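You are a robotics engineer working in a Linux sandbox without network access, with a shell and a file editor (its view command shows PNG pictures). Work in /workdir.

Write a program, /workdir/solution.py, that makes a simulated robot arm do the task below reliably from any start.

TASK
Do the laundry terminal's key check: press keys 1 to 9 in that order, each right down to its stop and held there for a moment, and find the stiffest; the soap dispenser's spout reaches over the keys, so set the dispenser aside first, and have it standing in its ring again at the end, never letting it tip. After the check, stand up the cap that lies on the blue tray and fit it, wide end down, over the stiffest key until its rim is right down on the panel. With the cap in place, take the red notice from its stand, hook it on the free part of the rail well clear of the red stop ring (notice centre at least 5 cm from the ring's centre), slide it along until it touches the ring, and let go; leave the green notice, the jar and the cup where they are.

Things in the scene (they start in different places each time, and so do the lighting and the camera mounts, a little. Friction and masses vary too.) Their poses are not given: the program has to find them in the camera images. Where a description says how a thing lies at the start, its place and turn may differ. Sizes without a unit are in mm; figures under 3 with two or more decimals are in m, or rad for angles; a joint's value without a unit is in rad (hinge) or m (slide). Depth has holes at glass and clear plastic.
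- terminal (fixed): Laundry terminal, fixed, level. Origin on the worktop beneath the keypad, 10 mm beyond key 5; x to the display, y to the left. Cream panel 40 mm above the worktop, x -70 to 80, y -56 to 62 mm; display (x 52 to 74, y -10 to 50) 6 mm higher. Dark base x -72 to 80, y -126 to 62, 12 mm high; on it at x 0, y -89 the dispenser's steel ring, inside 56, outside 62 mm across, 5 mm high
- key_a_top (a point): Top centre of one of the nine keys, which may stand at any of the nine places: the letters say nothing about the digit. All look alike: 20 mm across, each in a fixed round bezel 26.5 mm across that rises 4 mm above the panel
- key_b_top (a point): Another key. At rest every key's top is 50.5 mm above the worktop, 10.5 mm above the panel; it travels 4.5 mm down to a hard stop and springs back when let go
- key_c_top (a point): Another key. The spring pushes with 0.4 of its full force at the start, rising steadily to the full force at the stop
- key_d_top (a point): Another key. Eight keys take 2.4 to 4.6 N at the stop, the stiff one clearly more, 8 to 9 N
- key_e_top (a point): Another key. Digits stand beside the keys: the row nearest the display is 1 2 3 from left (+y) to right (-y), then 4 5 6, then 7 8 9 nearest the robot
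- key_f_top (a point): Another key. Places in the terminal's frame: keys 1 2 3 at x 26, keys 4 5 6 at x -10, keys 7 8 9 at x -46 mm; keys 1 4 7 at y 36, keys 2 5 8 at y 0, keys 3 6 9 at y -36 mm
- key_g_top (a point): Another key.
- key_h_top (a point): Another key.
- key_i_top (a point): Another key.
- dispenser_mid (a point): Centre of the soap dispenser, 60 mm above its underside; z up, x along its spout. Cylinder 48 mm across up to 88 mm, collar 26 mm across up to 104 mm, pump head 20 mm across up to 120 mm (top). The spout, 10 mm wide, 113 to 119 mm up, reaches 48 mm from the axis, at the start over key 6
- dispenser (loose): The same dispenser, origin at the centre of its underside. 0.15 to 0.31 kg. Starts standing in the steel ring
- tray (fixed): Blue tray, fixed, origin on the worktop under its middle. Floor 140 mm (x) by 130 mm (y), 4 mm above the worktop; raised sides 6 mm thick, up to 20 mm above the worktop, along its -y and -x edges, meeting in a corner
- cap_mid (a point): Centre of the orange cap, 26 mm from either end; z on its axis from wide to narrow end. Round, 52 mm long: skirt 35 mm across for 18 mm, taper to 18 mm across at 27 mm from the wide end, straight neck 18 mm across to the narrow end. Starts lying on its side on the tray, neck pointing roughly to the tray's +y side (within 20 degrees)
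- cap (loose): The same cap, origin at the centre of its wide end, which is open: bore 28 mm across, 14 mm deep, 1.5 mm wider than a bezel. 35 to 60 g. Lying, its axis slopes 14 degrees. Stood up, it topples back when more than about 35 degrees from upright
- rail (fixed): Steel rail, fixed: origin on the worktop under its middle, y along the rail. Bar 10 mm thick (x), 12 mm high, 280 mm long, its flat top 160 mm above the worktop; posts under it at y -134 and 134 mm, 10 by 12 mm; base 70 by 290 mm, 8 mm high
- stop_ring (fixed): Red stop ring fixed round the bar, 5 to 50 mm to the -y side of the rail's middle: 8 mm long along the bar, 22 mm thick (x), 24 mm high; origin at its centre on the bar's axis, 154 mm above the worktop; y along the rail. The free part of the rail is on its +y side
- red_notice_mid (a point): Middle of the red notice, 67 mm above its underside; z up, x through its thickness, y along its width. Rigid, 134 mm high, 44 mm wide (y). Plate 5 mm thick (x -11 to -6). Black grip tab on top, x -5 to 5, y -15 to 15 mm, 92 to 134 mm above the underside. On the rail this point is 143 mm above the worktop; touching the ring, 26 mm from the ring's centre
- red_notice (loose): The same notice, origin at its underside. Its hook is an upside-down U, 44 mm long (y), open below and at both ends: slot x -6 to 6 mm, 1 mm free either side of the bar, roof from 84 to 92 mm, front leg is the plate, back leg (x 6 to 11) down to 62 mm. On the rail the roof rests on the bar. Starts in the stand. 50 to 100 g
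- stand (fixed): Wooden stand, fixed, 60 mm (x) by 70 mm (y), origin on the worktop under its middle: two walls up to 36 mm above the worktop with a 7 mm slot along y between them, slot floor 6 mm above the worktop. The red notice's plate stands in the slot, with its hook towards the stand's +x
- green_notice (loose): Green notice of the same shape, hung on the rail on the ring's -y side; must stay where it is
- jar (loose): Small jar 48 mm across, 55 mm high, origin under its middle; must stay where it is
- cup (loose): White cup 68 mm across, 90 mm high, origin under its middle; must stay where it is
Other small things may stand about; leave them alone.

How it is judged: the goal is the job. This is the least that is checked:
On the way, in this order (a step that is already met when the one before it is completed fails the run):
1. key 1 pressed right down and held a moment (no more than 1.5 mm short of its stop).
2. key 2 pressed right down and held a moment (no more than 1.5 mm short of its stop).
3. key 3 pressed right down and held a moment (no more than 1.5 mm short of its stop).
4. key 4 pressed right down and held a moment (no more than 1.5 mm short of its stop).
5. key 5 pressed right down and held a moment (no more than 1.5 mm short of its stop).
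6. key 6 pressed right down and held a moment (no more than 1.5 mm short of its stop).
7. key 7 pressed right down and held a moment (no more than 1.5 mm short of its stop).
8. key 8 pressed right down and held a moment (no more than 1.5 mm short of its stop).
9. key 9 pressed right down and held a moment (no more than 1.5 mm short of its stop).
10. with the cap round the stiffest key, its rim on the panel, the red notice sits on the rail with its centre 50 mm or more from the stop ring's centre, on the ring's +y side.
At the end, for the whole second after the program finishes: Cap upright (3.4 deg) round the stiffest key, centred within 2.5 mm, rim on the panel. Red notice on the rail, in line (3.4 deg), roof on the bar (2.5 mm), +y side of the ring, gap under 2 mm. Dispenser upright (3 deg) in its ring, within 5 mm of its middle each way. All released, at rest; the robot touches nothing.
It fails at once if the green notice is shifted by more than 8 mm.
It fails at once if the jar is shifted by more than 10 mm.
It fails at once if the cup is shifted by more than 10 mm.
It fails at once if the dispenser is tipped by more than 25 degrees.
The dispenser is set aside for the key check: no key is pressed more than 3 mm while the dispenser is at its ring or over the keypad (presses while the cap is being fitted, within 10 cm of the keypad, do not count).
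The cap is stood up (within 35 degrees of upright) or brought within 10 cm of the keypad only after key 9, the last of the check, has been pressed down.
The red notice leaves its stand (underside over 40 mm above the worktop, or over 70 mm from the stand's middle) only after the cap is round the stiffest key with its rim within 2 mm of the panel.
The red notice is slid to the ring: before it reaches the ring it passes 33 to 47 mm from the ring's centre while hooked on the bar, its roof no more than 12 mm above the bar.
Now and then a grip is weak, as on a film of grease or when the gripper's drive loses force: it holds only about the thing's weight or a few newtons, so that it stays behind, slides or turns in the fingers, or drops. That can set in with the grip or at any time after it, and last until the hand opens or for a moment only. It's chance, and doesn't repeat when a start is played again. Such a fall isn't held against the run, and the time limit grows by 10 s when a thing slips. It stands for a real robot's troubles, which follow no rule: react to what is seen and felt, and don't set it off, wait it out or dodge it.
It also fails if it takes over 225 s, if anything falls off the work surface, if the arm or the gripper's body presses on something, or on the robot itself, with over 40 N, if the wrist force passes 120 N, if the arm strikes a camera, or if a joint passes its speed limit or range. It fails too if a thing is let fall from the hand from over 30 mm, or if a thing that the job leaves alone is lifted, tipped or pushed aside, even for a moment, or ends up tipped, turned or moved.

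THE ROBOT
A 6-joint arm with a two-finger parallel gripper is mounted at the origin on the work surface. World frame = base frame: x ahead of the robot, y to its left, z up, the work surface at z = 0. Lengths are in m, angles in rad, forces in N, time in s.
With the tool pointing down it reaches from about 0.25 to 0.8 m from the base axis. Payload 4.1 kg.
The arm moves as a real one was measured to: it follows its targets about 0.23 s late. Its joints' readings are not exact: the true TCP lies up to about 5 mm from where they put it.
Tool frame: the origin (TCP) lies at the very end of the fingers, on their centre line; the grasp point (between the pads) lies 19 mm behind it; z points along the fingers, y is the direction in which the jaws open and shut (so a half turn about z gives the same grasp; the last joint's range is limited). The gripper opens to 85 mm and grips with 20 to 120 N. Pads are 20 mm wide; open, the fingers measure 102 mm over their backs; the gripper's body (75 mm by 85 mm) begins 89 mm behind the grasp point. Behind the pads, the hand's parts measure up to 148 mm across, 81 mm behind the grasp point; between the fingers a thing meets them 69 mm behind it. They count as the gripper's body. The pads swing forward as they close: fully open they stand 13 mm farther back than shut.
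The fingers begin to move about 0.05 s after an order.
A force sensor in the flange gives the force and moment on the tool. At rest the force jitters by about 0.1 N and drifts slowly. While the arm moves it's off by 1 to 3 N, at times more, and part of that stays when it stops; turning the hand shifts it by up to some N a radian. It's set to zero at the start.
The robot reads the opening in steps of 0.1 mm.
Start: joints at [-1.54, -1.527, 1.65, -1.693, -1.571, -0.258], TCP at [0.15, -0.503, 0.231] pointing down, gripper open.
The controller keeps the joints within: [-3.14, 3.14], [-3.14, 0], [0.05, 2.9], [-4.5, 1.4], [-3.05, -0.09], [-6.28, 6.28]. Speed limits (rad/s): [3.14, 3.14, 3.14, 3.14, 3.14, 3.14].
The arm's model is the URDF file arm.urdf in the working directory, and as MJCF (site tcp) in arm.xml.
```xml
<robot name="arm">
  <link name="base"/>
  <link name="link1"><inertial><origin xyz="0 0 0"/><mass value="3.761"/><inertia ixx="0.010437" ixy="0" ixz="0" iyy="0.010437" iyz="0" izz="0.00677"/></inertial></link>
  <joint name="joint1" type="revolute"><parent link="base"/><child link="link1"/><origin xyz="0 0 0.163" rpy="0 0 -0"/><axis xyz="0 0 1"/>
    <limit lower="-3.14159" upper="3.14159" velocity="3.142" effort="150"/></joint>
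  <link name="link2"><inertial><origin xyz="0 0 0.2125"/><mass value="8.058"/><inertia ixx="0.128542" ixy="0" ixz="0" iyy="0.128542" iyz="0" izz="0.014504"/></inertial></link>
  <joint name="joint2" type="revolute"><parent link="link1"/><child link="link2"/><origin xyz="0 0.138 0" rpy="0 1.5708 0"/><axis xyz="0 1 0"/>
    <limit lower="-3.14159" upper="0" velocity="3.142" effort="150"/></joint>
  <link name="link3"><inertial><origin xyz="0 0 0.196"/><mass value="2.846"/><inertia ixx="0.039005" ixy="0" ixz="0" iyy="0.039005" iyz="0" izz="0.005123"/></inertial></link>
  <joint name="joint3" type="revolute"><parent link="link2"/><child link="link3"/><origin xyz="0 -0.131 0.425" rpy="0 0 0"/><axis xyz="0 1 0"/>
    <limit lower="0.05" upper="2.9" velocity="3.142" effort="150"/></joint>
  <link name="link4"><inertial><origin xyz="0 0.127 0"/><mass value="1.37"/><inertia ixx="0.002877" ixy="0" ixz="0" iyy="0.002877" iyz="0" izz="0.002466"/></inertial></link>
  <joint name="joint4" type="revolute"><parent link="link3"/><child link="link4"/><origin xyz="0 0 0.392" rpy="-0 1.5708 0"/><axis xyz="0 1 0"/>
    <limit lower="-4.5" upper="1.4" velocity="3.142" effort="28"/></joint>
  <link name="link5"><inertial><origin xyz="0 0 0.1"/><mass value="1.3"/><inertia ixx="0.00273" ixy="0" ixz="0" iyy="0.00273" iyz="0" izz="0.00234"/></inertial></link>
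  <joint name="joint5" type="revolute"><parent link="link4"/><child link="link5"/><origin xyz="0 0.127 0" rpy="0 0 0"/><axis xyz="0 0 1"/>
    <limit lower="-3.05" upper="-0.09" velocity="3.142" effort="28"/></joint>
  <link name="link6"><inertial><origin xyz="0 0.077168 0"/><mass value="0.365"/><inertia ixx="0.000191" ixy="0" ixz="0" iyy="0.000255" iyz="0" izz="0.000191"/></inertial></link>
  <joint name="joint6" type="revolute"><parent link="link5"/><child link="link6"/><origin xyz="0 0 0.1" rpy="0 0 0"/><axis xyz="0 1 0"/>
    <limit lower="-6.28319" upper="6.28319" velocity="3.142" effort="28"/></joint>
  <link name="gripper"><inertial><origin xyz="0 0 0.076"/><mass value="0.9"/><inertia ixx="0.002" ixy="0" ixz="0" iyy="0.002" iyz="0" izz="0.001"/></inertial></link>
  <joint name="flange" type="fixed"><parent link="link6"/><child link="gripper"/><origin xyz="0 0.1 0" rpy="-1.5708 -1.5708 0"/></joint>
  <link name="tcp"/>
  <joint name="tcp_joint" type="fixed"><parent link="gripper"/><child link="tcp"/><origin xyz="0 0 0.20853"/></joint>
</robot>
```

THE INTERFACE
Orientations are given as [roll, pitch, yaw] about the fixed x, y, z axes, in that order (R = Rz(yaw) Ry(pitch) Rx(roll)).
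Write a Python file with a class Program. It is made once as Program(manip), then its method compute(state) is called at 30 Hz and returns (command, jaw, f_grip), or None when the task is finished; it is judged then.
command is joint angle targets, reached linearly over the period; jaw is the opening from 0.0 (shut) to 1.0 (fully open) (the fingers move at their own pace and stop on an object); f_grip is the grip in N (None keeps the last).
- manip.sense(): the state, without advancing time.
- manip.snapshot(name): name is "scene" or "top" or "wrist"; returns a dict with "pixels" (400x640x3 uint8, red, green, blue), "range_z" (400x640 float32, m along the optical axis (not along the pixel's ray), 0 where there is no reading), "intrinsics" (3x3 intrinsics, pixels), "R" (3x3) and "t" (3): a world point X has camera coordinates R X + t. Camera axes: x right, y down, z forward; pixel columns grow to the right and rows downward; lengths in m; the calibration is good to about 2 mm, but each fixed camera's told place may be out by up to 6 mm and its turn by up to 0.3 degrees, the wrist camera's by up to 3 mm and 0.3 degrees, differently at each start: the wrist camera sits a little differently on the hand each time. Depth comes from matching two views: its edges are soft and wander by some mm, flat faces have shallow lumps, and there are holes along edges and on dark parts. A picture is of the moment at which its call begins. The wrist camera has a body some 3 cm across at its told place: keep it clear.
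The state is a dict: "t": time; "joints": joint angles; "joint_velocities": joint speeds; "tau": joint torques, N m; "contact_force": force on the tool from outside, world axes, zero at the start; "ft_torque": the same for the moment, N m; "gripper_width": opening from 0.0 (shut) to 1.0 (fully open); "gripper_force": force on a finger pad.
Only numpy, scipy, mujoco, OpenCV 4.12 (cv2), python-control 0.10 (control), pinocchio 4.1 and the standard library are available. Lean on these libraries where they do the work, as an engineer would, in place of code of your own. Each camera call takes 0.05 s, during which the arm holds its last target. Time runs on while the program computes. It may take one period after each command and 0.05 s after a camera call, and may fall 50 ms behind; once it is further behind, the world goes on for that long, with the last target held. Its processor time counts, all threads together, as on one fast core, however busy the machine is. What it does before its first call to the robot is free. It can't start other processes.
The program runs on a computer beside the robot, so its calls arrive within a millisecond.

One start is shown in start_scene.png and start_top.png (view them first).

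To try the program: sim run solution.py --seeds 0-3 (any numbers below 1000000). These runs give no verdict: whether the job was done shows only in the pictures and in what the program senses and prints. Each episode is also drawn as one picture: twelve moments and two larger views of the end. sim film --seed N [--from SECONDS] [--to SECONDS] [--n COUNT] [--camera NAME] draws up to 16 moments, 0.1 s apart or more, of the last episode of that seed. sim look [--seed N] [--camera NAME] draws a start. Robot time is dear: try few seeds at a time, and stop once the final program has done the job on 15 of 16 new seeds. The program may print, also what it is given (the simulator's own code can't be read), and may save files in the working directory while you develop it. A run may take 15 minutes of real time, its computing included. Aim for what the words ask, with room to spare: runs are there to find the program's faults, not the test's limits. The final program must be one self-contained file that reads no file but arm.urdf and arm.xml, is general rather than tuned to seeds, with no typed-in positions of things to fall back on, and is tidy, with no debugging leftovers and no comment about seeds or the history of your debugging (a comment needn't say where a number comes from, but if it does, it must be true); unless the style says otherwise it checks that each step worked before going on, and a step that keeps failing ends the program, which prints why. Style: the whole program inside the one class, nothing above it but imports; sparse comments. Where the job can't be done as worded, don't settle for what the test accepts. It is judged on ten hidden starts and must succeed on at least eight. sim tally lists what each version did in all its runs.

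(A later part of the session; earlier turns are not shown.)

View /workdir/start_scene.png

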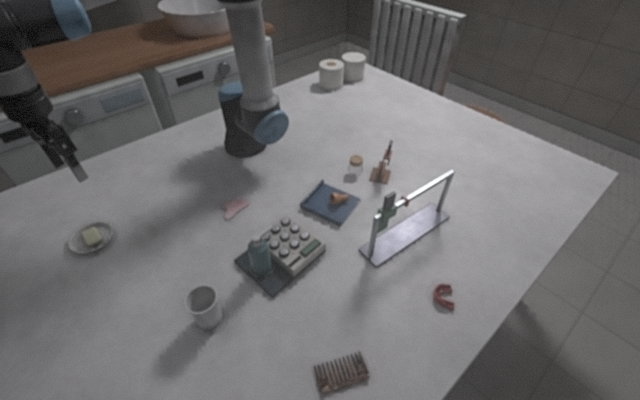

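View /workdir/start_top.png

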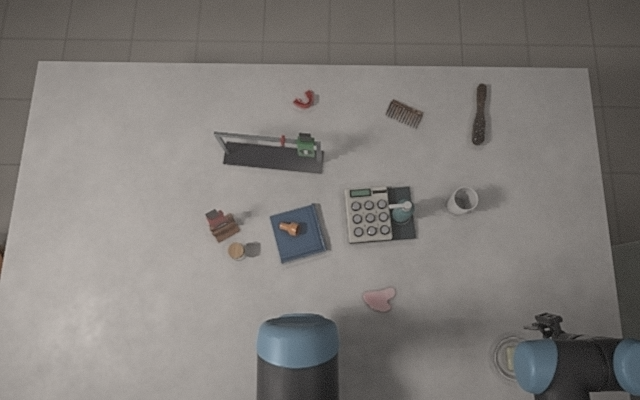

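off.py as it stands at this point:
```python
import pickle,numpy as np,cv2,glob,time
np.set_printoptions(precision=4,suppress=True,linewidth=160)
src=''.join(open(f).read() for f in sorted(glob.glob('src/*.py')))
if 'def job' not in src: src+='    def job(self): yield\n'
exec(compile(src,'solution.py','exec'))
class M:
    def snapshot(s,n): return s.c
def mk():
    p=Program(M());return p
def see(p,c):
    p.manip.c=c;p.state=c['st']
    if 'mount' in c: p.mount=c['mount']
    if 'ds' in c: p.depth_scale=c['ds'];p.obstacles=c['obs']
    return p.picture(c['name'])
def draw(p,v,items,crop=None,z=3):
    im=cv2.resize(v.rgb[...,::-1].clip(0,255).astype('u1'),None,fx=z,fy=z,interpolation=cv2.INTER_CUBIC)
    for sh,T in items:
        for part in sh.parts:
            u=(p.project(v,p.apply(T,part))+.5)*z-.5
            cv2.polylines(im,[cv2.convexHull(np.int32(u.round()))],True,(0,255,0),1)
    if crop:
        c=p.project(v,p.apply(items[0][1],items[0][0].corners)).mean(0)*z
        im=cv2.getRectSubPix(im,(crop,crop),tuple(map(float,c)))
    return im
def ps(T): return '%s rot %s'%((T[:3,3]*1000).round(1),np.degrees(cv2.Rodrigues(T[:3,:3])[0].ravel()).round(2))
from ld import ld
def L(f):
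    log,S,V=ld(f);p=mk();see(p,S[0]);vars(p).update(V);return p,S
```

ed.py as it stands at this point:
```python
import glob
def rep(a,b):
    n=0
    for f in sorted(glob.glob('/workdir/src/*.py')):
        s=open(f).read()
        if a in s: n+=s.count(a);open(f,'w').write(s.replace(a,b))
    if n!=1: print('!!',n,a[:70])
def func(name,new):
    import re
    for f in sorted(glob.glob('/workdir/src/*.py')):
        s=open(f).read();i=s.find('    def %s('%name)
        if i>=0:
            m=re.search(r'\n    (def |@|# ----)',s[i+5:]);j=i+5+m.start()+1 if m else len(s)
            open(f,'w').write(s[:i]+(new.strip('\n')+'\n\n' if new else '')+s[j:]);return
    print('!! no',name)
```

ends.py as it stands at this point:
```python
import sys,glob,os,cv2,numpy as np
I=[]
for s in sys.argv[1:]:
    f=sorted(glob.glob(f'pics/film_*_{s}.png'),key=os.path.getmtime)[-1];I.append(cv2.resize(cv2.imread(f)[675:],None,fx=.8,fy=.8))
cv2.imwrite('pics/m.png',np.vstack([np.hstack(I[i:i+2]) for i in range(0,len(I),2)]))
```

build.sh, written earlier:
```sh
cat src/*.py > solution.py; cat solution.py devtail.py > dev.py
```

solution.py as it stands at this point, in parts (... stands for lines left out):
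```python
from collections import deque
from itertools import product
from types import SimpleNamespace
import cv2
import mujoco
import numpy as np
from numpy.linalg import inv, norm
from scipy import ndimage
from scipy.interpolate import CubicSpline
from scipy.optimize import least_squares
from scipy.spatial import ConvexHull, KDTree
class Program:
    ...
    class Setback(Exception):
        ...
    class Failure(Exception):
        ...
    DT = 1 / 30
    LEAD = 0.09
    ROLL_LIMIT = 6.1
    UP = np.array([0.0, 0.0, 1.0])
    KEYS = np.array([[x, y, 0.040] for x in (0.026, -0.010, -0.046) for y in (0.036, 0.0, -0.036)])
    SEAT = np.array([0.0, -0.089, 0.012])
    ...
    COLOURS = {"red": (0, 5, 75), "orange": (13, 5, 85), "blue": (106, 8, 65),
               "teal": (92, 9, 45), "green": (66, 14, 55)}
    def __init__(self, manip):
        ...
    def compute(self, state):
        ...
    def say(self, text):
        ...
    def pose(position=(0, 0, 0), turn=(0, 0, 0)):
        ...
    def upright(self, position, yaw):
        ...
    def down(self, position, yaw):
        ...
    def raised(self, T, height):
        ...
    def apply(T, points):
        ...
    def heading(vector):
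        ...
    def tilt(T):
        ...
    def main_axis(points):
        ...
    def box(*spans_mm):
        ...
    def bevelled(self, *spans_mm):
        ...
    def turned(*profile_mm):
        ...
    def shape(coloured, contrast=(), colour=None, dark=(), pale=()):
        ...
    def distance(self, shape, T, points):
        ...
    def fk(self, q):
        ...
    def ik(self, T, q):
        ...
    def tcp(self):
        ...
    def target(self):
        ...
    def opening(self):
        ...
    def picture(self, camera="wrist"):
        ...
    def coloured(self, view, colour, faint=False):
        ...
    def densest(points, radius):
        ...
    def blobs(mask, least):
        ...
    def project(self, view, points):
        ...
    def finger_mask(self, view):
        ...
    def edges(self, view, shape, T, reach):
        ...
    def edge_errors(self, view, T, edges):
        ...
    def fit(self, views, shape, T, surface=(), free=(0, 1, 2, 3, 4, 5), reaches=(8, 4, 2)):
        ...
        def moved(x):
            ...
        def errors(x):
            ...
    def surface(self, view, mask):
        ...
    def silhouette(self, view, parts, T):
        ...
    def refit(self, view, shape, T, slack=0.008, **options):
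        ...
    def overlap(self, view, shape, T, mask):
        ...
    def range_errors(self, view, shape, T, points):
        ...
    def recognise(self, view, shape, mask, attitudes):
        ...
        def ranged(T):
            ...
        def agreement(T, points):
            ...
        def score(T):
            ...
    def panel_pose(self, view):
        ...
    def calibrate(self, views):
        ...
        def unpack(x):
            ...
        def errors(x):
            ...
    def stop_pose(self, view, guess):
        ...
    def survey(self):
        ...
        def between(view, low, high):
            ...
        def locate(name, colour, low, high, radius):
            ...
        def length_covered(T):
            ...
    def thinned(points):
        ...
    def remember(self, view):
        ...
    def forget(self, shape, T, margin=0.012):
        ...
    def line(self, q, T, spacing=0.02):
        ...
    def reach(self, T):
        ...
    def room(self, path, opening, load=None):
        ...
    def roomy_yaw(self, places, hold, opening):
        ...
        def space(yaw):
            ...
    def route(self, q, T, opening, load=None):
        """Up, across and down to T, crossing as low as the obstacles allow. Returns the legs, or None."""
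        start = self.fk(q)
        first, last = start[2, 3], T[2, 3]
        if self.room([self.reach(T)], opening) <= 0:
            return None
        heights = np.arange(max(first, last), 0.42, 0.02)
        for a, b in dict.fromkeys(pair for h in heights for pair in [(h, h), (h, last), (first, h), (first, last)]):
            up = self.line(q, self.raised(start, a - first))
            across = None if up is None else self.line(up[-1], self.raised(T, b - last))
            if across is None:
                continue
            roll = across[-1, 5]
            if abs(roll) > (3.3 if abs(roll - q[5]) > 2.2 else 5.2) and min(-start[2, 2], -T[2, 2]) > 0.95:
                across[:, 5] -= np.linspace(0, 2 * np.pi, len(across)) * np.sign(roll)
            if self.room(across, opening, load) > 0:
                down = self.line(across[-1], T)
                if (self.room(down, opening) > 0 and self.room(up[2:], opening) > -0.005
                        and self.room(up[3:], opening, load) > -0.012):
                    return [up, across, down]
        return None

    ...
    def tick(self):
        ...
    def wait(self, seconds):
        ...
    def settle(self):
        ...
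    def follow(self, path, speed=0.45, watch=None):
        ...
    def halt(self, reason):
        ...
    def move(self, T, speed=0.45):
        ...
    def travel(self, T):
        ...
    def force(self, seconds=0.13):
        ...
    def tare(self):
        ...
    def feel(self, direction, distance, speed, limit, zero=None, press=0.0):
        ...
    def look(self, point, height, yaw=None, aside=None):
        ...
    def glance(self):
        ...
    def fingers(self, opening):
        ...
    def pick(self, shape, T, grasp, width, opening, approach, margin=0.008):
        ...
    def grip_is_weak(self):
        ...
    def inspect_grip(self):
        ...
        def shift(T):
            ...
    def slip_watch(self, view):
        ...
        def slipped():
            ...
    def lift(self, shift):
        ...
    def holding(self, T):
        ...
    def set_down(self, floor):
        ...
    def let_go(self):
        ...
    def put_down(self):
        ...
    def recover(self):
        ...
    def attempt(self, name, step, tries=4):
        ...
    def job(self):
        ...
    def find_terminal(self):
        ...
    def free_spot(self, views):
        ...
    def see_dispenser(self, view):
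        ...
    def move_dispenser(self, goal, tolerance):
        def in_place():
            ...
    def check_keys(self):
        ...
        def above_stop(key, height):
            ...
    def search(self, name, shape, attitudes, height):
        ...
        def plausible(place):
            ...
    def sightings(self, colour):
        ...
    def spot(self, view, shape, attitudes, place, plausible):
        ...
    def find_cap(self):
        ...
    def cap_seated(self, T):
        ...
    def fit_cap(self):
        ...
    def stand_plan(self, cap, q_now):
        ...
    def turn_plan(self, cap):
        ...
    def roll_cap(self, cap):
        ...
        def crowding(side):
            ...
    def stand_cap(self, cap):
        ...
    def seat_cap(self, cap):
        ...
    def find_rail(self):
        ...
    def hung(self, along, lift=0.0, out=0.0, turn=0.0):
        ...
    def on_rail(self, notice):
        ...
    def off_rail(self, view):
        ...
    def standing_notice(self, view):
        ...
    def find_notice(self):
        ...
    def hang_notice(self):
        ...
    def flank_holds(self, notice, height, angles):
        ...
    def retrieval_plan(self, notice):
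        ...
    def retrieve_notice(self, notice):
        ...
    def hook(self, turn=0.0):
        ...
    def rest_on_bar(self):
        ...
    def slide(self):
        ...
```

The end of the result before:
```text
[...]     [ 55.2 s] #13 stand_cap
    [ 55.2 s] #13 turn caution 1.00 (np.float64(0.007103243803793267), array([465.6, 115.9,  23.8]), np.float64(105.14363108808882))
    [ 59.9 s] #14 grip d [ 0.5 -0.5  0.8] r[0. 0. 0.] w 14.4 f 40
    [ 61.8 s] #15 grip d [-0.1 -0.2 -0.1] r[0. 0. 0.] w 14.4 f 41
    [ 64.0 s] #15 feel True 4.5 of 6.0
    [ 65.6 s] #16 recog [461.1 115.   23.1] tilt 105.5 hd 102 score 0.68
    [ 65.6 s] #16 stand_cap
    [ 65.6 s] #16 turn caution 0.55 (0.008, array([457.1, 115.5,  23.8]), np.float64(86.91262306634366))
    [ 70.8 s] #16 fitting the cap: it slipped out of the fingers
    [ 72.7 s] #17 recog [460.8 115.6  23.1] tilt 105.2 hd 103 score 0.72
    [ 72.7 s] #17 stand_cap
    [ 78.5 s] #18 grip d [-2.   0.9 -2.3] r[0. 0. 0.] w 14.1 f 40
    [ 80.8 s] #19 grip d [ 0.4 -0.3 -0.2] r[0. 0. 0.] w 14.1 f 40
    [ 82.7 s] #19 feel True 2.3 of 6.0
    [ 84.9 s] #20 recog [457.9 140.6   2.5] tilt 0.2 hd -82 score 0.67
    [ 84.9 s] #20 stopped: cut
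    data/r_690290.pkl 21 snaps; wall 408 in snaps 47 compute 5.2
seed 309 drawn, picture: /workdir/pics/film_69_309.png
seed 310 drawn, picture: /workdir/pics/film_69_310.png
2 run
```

```bash
cd /workdir && cat t11.py; cat > t15.py <<'EOF'
from off import *
p,S=L('690290')
for n in (13,16,17):
    cap,q,p.obstacles,p.tray,_=pickle.load(open(f'data/sc_690290_{n}.pkl','rb'));p.q=q
    print(n,p.tray,q)
    if n==13: cap=p.upright([.4656,.1159,.0238],np.radians(105))@p.pose(turn=(0,np.radians(104),0))
    cap = p.upright(cap[:3, 3], p.heading(cap[:3, 2])) @ p.pose(turn=(0, np.radians(p.tilt(cap)), 0))
    for p.caution in (1,.55):
      for angle, flip in product(np.radians([50,55,60,65,70,75]), (0, np.pi)):
        hold = p.pose((0, 0, 0.038), (0, -angle, 0)) @ p.down((0, 0, -0.003), flip)
        q1=p.reach(cap@hold);f=p.room([q1],.04)
        if f<=0: print(' ',p.caution,round(np.degrees(angle)),flip>0,'first %.4f'%f);continue
        legs=p.route(q,p.raised(cap@hold,.045),.04);o=[]
        for turn in np.radians([0, 45, -45, 90, -90, 135, -135]):
            goal = p.upright(p.tray, p.heading(cap[:3, 2]) + turn)
            sw=p.line(q1,p.raised(goal@hold,.03),.05)
            o.append('x' if sw is None else '%.0f/%.0f%s'%(1e3*p.room([p.ik(goal@hold,sw[-1])],.06),1e3*p.room(sw[2:],.02),'R' if legs and p.route(legs[-1][-1],p.raised(goal@hold,.025),.02) else ''))
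        print(' ',p.caution,round(np.degrees(angle)),flip>0,'first %.4f'%f,bool(legs),o)
im=np.zeros((800,800,3),'u1');o=p.obstacles[np.argsort(p.obstacles[:,2])]
for x in o: cv2.circle(im,(int(400-(x[1]-.14)*1000),int(400-(x[0]-.46)*1000)),3,cv2.applyColorMap(np.uint8([[min(255,x[2]*1500)]]),cv2.COLORMAP_JET)[0,0].tolist(),-1)
cv2.imwrite('pics/m.png',im)
EOF
python t15.py
```

View /workdir/pics/m.png

```text
from off import *
from multiprocessing import Pool
def go(f):
    p,S=L(f);rng=np.random.default_rng(0)
    catt=[p.upright((0, 0, 0), np.radians(yaw)) @ p.pose(turn=(0, np.radians(tilt), 0)) for tilt, yaw in [(0, 0), (180, 0), *product([104], range(0, 360, 30))]]
    v=see(p,S[3]);p.remember(v);p.q=p.state['joints'];sc=[];r=p.recognise
    def rr(*a): x=r(*a);sc.append(round(float(x[1]),2));return x
    p.recognise=rr
    cap=p.spot(v,p.cap,catt,p.tray);p.forget(p.cap,cap)
    b=p.blobs(p.coloured(v,"blue")&(v.cloud[...,2]<.025),5000)[0];p.tray=np.r_[cv2.minAreaRect(np.float32(v.cloud[b][:,:2]))[0],v.floor+.004]
    cap=p.upright(cap[:3,3],p.heading(cap[:3,2]))@p.pose(turn=(0,np.radians(p.tilt(cap)),0))
    t=time.time();a=p.stand_plan(cap,p.q);o=f'{f} {sc} direct {a and round(a.space*1000,1)} {time.time()-t:.1f}s';t=time.time()
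    try: b=p.turn_plan(cap)
    except p.Setback: return o+' NO TURN'
    if b is None: return o+' roll'
    o+=f' turn {b.space*1000:.1f} hd {np.degrees(p.heading(b.goal[:3,2])):.0f} {time.time()-t:.1f}s '
    q=p.reach(p.raised(b.goal@inv(cap)@b.grasp,.1))
    p.caution=.55
    for d in (-8,-4,4,8):
        c=p.upright(b.goal[:3,3]+np.r_[rng.normal(0,.002,2),0],p.heading(b.goal[:3,2])+np.radians(d))@p.pose(turn=(0,np.radians(104),0))
        a=p.stand_plan(c,q);o+=f' {a and round(a.space*1000,1)}'
    return o
for o in Pool(4).map(go,[f[7:-4] for f in glob.glob('data/r_*.pkl')]): print(o)
13 [0.4591 0.14   0.0025] [ 0.0389 -1.5188  1.9502 -2.0022 -1.5708 -3.9567]
  1 50 False first -0.0165
  1 50 True first -0.0381
  1 55 False first -0.0126
  1 55 True first -0.0298
  1 60 False first -0.0035
  1 60 True first -0.0212
  1 65 False first 0.0055 True ['10/31R', '-42/-7', '8/24R', '-66/-26', 'x', '-68/-2', '-12/8R']
  1 65 True first -0.0122
  1 70 False first 0.0115 True ['7/29R', '-45/-17', '5/22R', '-74/-7', 'x', '-75/-15', '-20/-0']
  1 70 True first -0.0028
  1 75 False first 0.0125 True ['-15/15R', '-40/-15', '3/18R', '-69/-28', 'x', '-78/-22', '-52/-1']
  1 75 True first 0.0070 True ['-38/-8', '-40/-15', '-38/-8', '-69/-12', 'x', '-78/-4', '-52/-1']
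  0.55 50 False first -0.0098
  0.55 50 True first -0.0381
  0.55 55 False first -0.0059
  0.55 55 True first -0.0298
  0.55 60 False first 0.0032 True ['15/32R', '-28/-20', '14/30R', '-62/-1', 'x', '-53/-16', '0/11R']
  0.55 60 True first -0.0212
  0.55 65 False first 0.0122 True ['13/34R', '-38/-2', '12/28R', '-62/-22', 'x', '-64/-17', '-5/13R']
  0.55 65 True first -0.0122
  0.55 70 False first 0.0151 True ['11/32R', '-40/-12', '9/26R', '-70/-2', 'x', '-71/-10', '-20/6R']
  0.55 70 True first -0.0028
  0.55 75 False first 0.0161 True ['-11/19R', '-36/-11', '8/23R', '-64/-24', 'x', '-74/-18', '-52/-22']
  0.55 75 True first 0.0070 True ['-29/1', '-36/-11', '-29/1', '-64/-3', 'x', '-74/-18', '-52/-1']
16 [0.4584 0.1405 0.0025] [ 0.066  -1.5554  1.9883 -2.0036 -1.5708 -4.9107]
  1 50 False first -0.0201
  1 50 True first -0.0446
  1 55 False first -0.0147
  1 55 True first -0.0363
  1 60 False first -0.0076
  1 60 True first -0.0277
  1 65 False first 0.0001 False ['9/31', '-32/-21', '8/25', '-66/-26', 'x', '-66/-8', '-14/4']
  1 65 True first -0.0187
  1 70 False first 0.0080 False ['7/28', '-30/-2', '6/22', '-74/-5', 'x', '-75/-19', '-20/1']
  1 70 True first -0.0094
  1 75 False first 0.0116 False ['-13/17', '-28/-7', '3/18', '-69/-27', 'x', '-76/-7', '-48/-1']
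  1 75 True first 0.0003 True ['-38/-8', '-38/-7', '-38/-8', '-69/-10', 'x', '-76/-4', '-48/-4']
  0.55 50 False first -0.0133
  0.55 50 True first -0.0446
  0.55 55 False first -0.0080
  0.55 55 True first -0.0363
  0.55 60 False first -0.0008
  0.55 60 True first -0.0277
  0.55 65 False first 0.0068 False ['12/34', '-28/-16', '12/28', '-62/-21', 'x', '-61/-4', '-7/11']
  0.55 65 True first -0.0187
  0.55 70 False first 0.0138 False ['11/32', '-25/-29', '9/25', '-69/-1', 'x', '-71/-14', '-15/8']
  0.55 70 True first -0.0094
  0.55 75 False first 0.0152 False ['-8/21', '-23/-2', '8/24', '-64/-22', 'x', '-72/-2', '-48/-18']
  0.55 75 True first 0.0003 True ['-29/1', '-29/-2', '-29/1', '-64/-1', 'x', '-72/-2', '-48/-4']
17 [0.4568 0.1405 0.0027] [ 0.104  -1.4381  1.8606 -1.9933 -1.5708 -4.8163]
  1 50 False first -0.0207
  1 50 True first -0.0435
  1 55 False first -0.0140
  1 55 True first -0.0351
  1 60 False first -0.0069
  1 60 True first -0.0264
  1 65 False first 0.0001 True ['7/29R', '-35/-23', '8/26R', '-67/-25', 'x', '-68/-8', '-15/4R']
  1 65 True first -0.0175
  1 70 False first 0.0087 True ['5/29R', '-32/-6', '6/23R', '-70/-5', 'x', '-74/-19', '-17/1']
  1 70 True first -0.0081
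  1 75 False first 0.0111 True ['-13/17R', '-30/-8', '3/17R', '-65/-26', 'x', '-76/-7', '-49/-19']
  1 75 True first 0.0016 True ['-38/-8', '-38/-8', '-38/-8', '-65/-10', 'x', '-76/-2', '-49/-3']
  0.55 50 False first -0.0139
  0.55 50 True first -0.0435
  0.55 55 False first -0.0073
  0.55 55 True first -0.0351
  0.55 60 False first -0.0001
  0.55 60 True first -0.0264
  0.55 65 False first 0.0069 True ['11/33R', '-30/-18', '12/29R', '-63/-21', 'x', '-64/-4', '-8/11R']
  0.55 65 True first -0.0175
  0.55 70 False first 0.0145 True ['9/32R', '-28/-1', '9/27R', '-66/-0', 'x', '-70/-15', '-16/8R']
  0.55 70 True first -0.0081
  0.55 75 False first 0.0147 True ['-8/22R', '-26/-3', '7/24R', '-61/-22', 'x', '-71/-3', '-49/-19']
  0.55 75 True first 0.0016 True ['-29/1', '-29/-3', '-29/1', '-61/-1', 'x', '-71/-3', '-49/-3']
```

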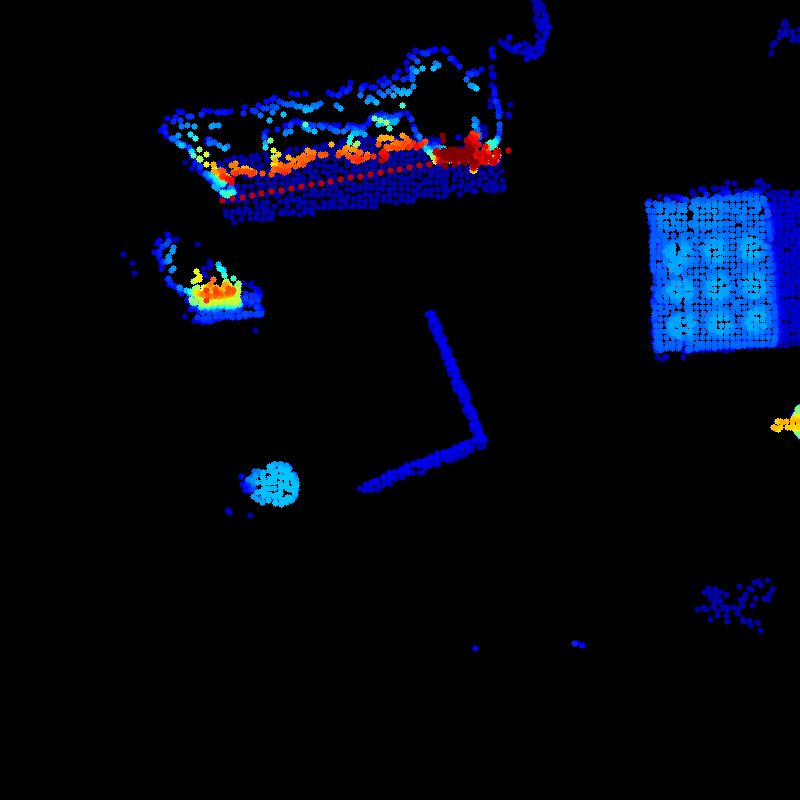

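```bash
cd /workdir && cat > e24.py <<'EOF'
from ed import *
rep('''            if abs(roll) > (3.3 if abs(roll - q[5]) > 2.2 else 5.2) and min(-start[2, 2], -T[2, 2]) > 0.95:
''','''            # The wrist unwinds on long turns, before a leaning pose, and near the end of its range.
            if abs(roll) > (5.2 if ends_plumb and abs(roll - q[5]) < 2.2 else 3.3) and (starts_plumb or ends_plumb):
''')
rep('''        first, last = start[2, 3], T[2, 3]
''','''        first, last = start[2, 3], T[2, 3]
        starts_plumb, ends_plumb = start[2, 2] < -0.95, T[2, 2] < -0.95
''')
EOF
python e24.py; sh build.sh; awk 'length>120' solution.py; cat > t11.py <<'EOF'
from off import *
from multiprocessing import Pool
def go(f):
    p,S=L(f);rng=np.random.default_rng(0)
    catt=[p.upright((0, 0, 0), np.radians(yaw)) @ p.pose(turn=(0, np.radians(tilt), 0)) for tilt, yaw in [(0, 0), (180, 0), *product([104], range(0, 360, 30))]]
    v=see(p,S[{'134019':13,'690290':13,'710544':11}.get(f,3)]);p.remember(v);p.q=np.array(p.state['joints'])
    cap=p.spot(v,p.cap,catt,p.tray,lambda x:True);p.forget(p.cap,cap)
    b=p.blobs(p.coloured(v,"blue")&(v.cloud[...,2]<.025),5000)[0];p.tray=np.r_[cv2.minAreaRect(np.float32(v.cloud[b][:,:2]))[0],v.floor+.004]
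    cap0=cap;q0=p.q;o=f+' '
    for k in range(6):
        cap=cap0;p.q=q0.copy();p.q[5]=rng.uniform(-5.2,5.2);p.cap_turned=False;p.caution=1;t=time.process_time();s=''
        for n in range(4):
            cap=p.upright(cap[:3,3],p.heading(cap[:3,2]))@p.pose(turn=(0,np.radians(p.tilt(cap)),0))
            for p.caution in (1.,.55):
                plan=p.stand_plan(cap,p.q);kind='S'
                if plan is None and not(p.cap_turned and p.caution==1): plan=p.turn_plan(cap);p.cap_turned=plan is not None;kind='T'
                if plan: break
            if not plan: s+='roll';break
            s+=kind if p.caution==1 else kind.lower()
            legs=p.route(p.q,p.raised(plan.grasp,.045),.04)
            if not legs: s+='!a';break
            load=SimpleNamespace(shape=p.cap,pose=inv(plan.grasp)@cap@p.pose(rng.normal(0,.001,3)),margin=.008)
            legs=p.route(p.ik(p.raised(plan.grasp,.04),legs[-1][-1]),p.raised(plan.goal,.025)@inv(load.pose),.015,load)
            if not legs: s+='!b';break
            if kind=='S': break
            cap=p.upright(plan.goal[:3,3]+np.r_[rng.normal(0,.003,2),-.0007],p.heading(plan.goal[:3,2])+rng.normal(0,.06))@p.pose(turn=(0,np.radians(rng.normal(104,1)),0))
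            T=p.fk(legs[-1][-1]);p.q=p.line(legs[-1][-1],p.down([*p.tray[:2],.115],p.heading(T[:3,1])+np.pi/2)@p.pose((-.025,0,0)))[-1]
        o+='%s(%.1f) '%(s,time.process_time()-t)
    return o
for o in Pool(4).map(go,[f[7:-4] for f in glob.glob('data/r_*.pkl')]): print(o)
EOF
OMP_NUM_THREADS=1 python t11.py
```

```text
352826 TS(4.4) TS(4.0) TS(5.4) TS(4.4) TS(3.9) TS(4.4) 
878091 S(0.6) S(0.6) S(0.6) S(0.6) S(0.6) S(0.6) 
153991 S(0.7) S(0.7) S(0.7) S(0.6) S(0.7) S(0.7) 
422896 Ts(6.0) TS(5.2) TS(5.2) TtS(6.2) Ts(5.3) Ts(5.4) 
332340 S(0.5) S(0.5) S(0.5) S(0.5) S(0.5) S(0.5) 
710544 TS(4.2) TS(4.6) TS(4.7) TS(4.0) TS(3.8) TS(3.7) 
380785 S(0.5) S(0.5) S(2.1) S(0.5) S(0.5) S(0.5) 
455665 Ts(3.5) TS(3.6) TS(3.5) Ts(4.0) TS(4.1) TS(3.9) 
690290 TS(3.5) TS(3.5) TS(3.5) TS(3.6) TS(3.3) TS(3.6) 
252013 S(0.5) S(0.5) S(0.5) S(0.5) S(0.5) S(0.6) 
244962 S(1.0) S(1.1) S(1.0) S(1.1) S(1.1) S(1.1) 
867934 TS(5.8) TS(2.9) TS(5.4) TS(5.5) TS(2.9) TS(5.7) 
627796 TS(7.8) TS(8.0) TS(7.8) TS(7.1) TS(7.0) TS(7.8) 
602347 S(0.7) S(0.7) S(0.6) S(0.6) S(0.6) S(0.6) 
317257 S(0.6) S(0.7) S(0.7) S(0.6) S(0.6) S(0.7) 
257154 TS(5.8) TS(5.8) TS(6.1) TS(6.0) TS(6.1) Ts(6.0) 
834547 S(1.0) S(0.9) S(0.9) S(0.8) S(0.8) S(0.9) 
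134019 S(0.7) S(0.8) S(0.8) S(0.8) S(0.8) S(0.9) 
272301 S(1.2) S(1.1) S(1.1) S(1.1) S(1.1) S(1.2)
```

```bash
cd /workdir && sim run solution.py --seeds 310-313 && python ends.py 310 311 312 313
```

View /workdir/pics/m.png

```text
seed 310: ran (114.54 s, 1.36 s of it while the program computed)
  peaks (forces smoothed over 0.04 s; joint_speed as a share of its limit): {'wrist_N': 16.99, 'joint_speed': 0.66}
  printed:
    [ 17.9 s] the dispenser stands 149.3 mm from the middle of its ring
    [ 44.0 s] key forces [3.7 2.6 3.3 2.3 3.1 2.7 3.6 3.7 7.1] N, the stiffest is key 9
    [ 79.2 s] the cap is seated, off by [ 1.4 -0.4 -0.5] mm and 0.6 degrees
    [ 90.7 s] the dispenser stands 1.5 mm from the middle of its ring
    [113.2 s] the notice hangs against the ring, measured gap -0.6 mm
    [113.2 s] done
seed 311: ran (106.88 s, 0.95 s of it while the program computed)
  peaks (forces smoothed over 0.04 s; joint_speed as a share of its limit): {'wrist_N': 16.7, 'joint_speed': 0.65}
  printed:
    [ 17.8 s] the dispenser stands 149.7 mm from the middle of its ring
    [ 44.5 s] key forces [3.2 2.4 2.8 2.8 3.9 3.3 7.5 3.5 2.2] N, the stiffest is key 7
    [ 70.2 s] the cap is seated, off by [ 0.2 -0.6 -0.2] mm and 0.9 degrees
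    [ 81.9 s] the dispenser stands 1.0 mm from the middle of its ring
    [105.5 s] the notice hangs against the ring, measured gap -0.4 mm
    [105.5 s] done
seed 312: ran (104.22 s, 1.05 s of it while the program computed)
  peaks (forces smoothed over 0.04 s; joint_speed as a share of its limit): {'wrist_N': 17.11, 'joint_speed': 0.65}
  printed:
    [ 18.1 s] the dispenser stands 149.9 mm from the middle of its ring
    [ 44.3 s] key forces [2.7 3.  2.4 3.1 2.7 4.2 7.  3.8 2.6] N, the stiffest is key 7
    [ 67.7 s] the cap is seated, off by [ 0.8 -0.6 -0.4] mm and 1.2 degrees
    [ 79.3 s] the dispenser stands 2.0 mm from the middle of its ring
    [102.9 s] the notice hangs against the ring, measured gap -0.7 mm
    [102.9 s] done
seed 313: ran (111.82 s, 1.3 s of it while the program computed)
  peaks (forces smoothed over 0.04 s; joint_speed as a share of its limit): {'wrist_N': 20.71, 'joint_speed': 0.66}
  printed:
    [ 17.9 s] the dispenser stands 151.7 mm from the middle of its ring
    [ 43.9 s] key forces [2.9 2.8 3.5 2.8 7.5 2.2 4.  2.5 2.3] N, the stiffest is key 5
    [ 69.1 s] the cap is seated, off by [ 0.8  0.  -0.2] mm and 1.0 degrees
    [ 80.7 s] the dispenser stands 1.5 mm from the middle of its ring
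    [ 90.5 s] hanging the notice: the grip does not hold
    [110.5 s] the notice hangs against the ring, measured gap -0.5 mm
    [110.5 s] done
seed 310 drawn, picture: /workdir/pics/film_73_310.png
seed 311 drawn, picture: /workdir/pics/film_73_311.png
seed 312 drawn, picture: /workdir/pics/film_73_312.png
seed 313 drawn, picture: /workdir/pics/film_73_313.png
4 run
```

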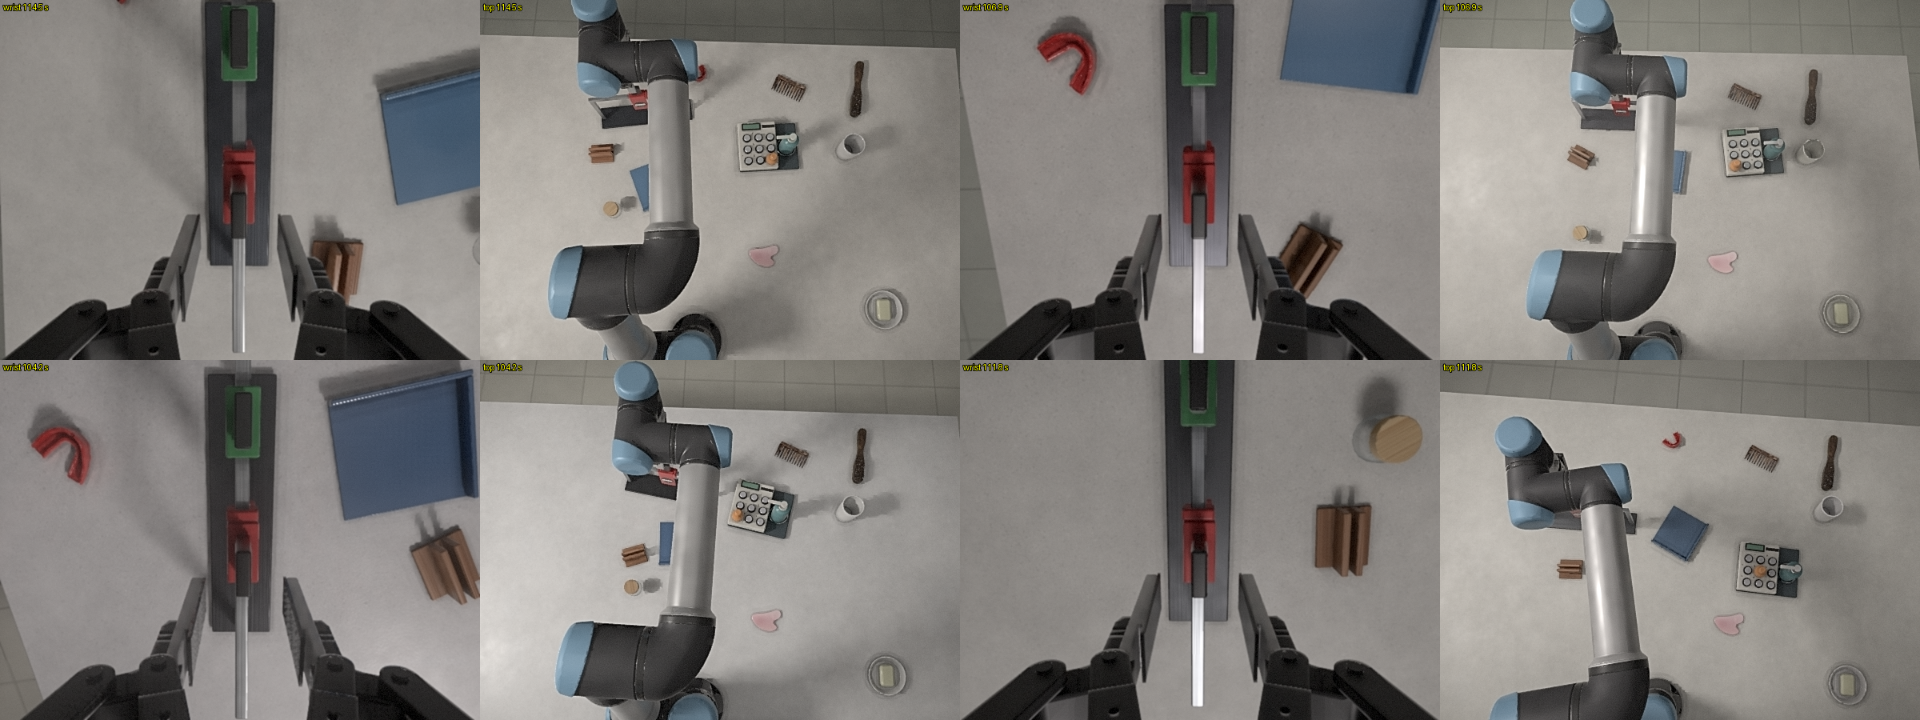

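```bash
cd /workdir && sim run solution.py --seeds 314-317 && python ends.py 314 315 316 317
```

View /workdir/pics/m.png

```text
seed 314: ran (131.37 s, 3.17 s of it while the program computed)
  peaks (forces smoothed over 0.04 s; joint_speed as a share of its limit): {'wrist_N': 16.58, 'joint_speed': 0.66}
  printed:
    [ 11.4 s] setting the dispenser aside: the grip does not hold
    [ 25.6 s] the dispenser stands 151.1 mm from the middle of its ring
    [ 53.1 s] key forces [2.4 2.  4.2 3.6 2.5 3.2 3.4 7.1 2.1] N, the stiffest is key 8
    [ 95.4 s] the cap is seated, off by [ 0.7 -0.6 -0.1] mm and 0.6 degrees
    [107.2 s] the dispenser stands 0.7 mm from the middle of its ring
    [130.0 s] the notice hangs against the ring, measured gap 0.1 mm
    [130.0 s] done
seed 315: ran (118.67 s, 2.23 s of it while the program computed)
  peaks (forces smoothed over 0.04 s; joint_speed as a share of its limit): {'wrist_N': 17.25, 'joint_speed': 0.65}
  printed:
    [ 18.1 s] the dispenser stands 151.6 mm from the middle of its ring
    [ 44.9 s] key forces [3.1 3.1 3.9 2.6 7.4 3.2 2.2 2.9 3.5] N, the stiffest is key 5
    [ 81.6 s] the cap is seated, off by [-0.7  0.9 -0.5] mm and 0.4 degrees
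    [ 93.9 s] the dispenser stands 1.1 mm from the middle of its ring
    [117.3 s] the notice hangs against the ring, measured gap -0.8 mm
    [117.3 s] done
seed 316: ran (125.78 s, 1.7 s of it while the program computed)
  peaks (forces smoothed over 0.04 s; joint_speed as a share of its limit): {'wrist_N': 19.69, 'joint_speed': 0.66}
  printed:
    [ 12.4 s] setting the dispenser aside: it slides in the fingers
    [ 25.1 s] the dispenser stands 151.0 mm from the middle of its ring
    [ 51.6 s] key forces [2.7 1.9 4.  3.  7.1 4.  3.3 2.4 3.5] N, the stiffest is key 5
    [ 90.1 s] the cap is seated, off by [ 0.6 -0.2 -0.1] mm and 0.7 degrees
    [101.6 s] the dispenser stands 1.3 mm from the middle of its ring
    [124.4 s] the notice hangs against the ring, measured gap -0.1 mm
    [124.4 s] done
seed 317: ran (106.6 s, 0.67 s of it while the program computed)
  peaks (forces smoothed over 0.04 s; joint_speed as a share of its limit): {'wrist_N': 19.01, 'joint_speed': 0.64}
  printed:
    [ 18.0 s] the dispenser stands 149.7 mm from the middle of its ring
    [ 43.8 s] key forces [2.9 2.5 6.8 3.5 3.3 2.7 2.7 4.6 3.1] N, the stiffest is key 3
    [ 70.1 s] the cap is seated, off by [ 0.3 -0.5  0. ] mm and 0.9 degrees
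    [ 81.7 s] the dispenser stands 1.4 mm from the middle of its ring
    [105.2 s] the notice hangs against the ring, measured gap -0.5 mm
    [105.2 s] done
seed 314 drawn, picture: /workdir/pics/film_77_314.png
seed 315 drawn, picture: /workdir/pics/film_77_315.png
seed 316 drawn, picture: /workdir/pics/film_77_316.png
seed 317 drawn, picture: /workdir/pics/film_77_317.png
4 run
```

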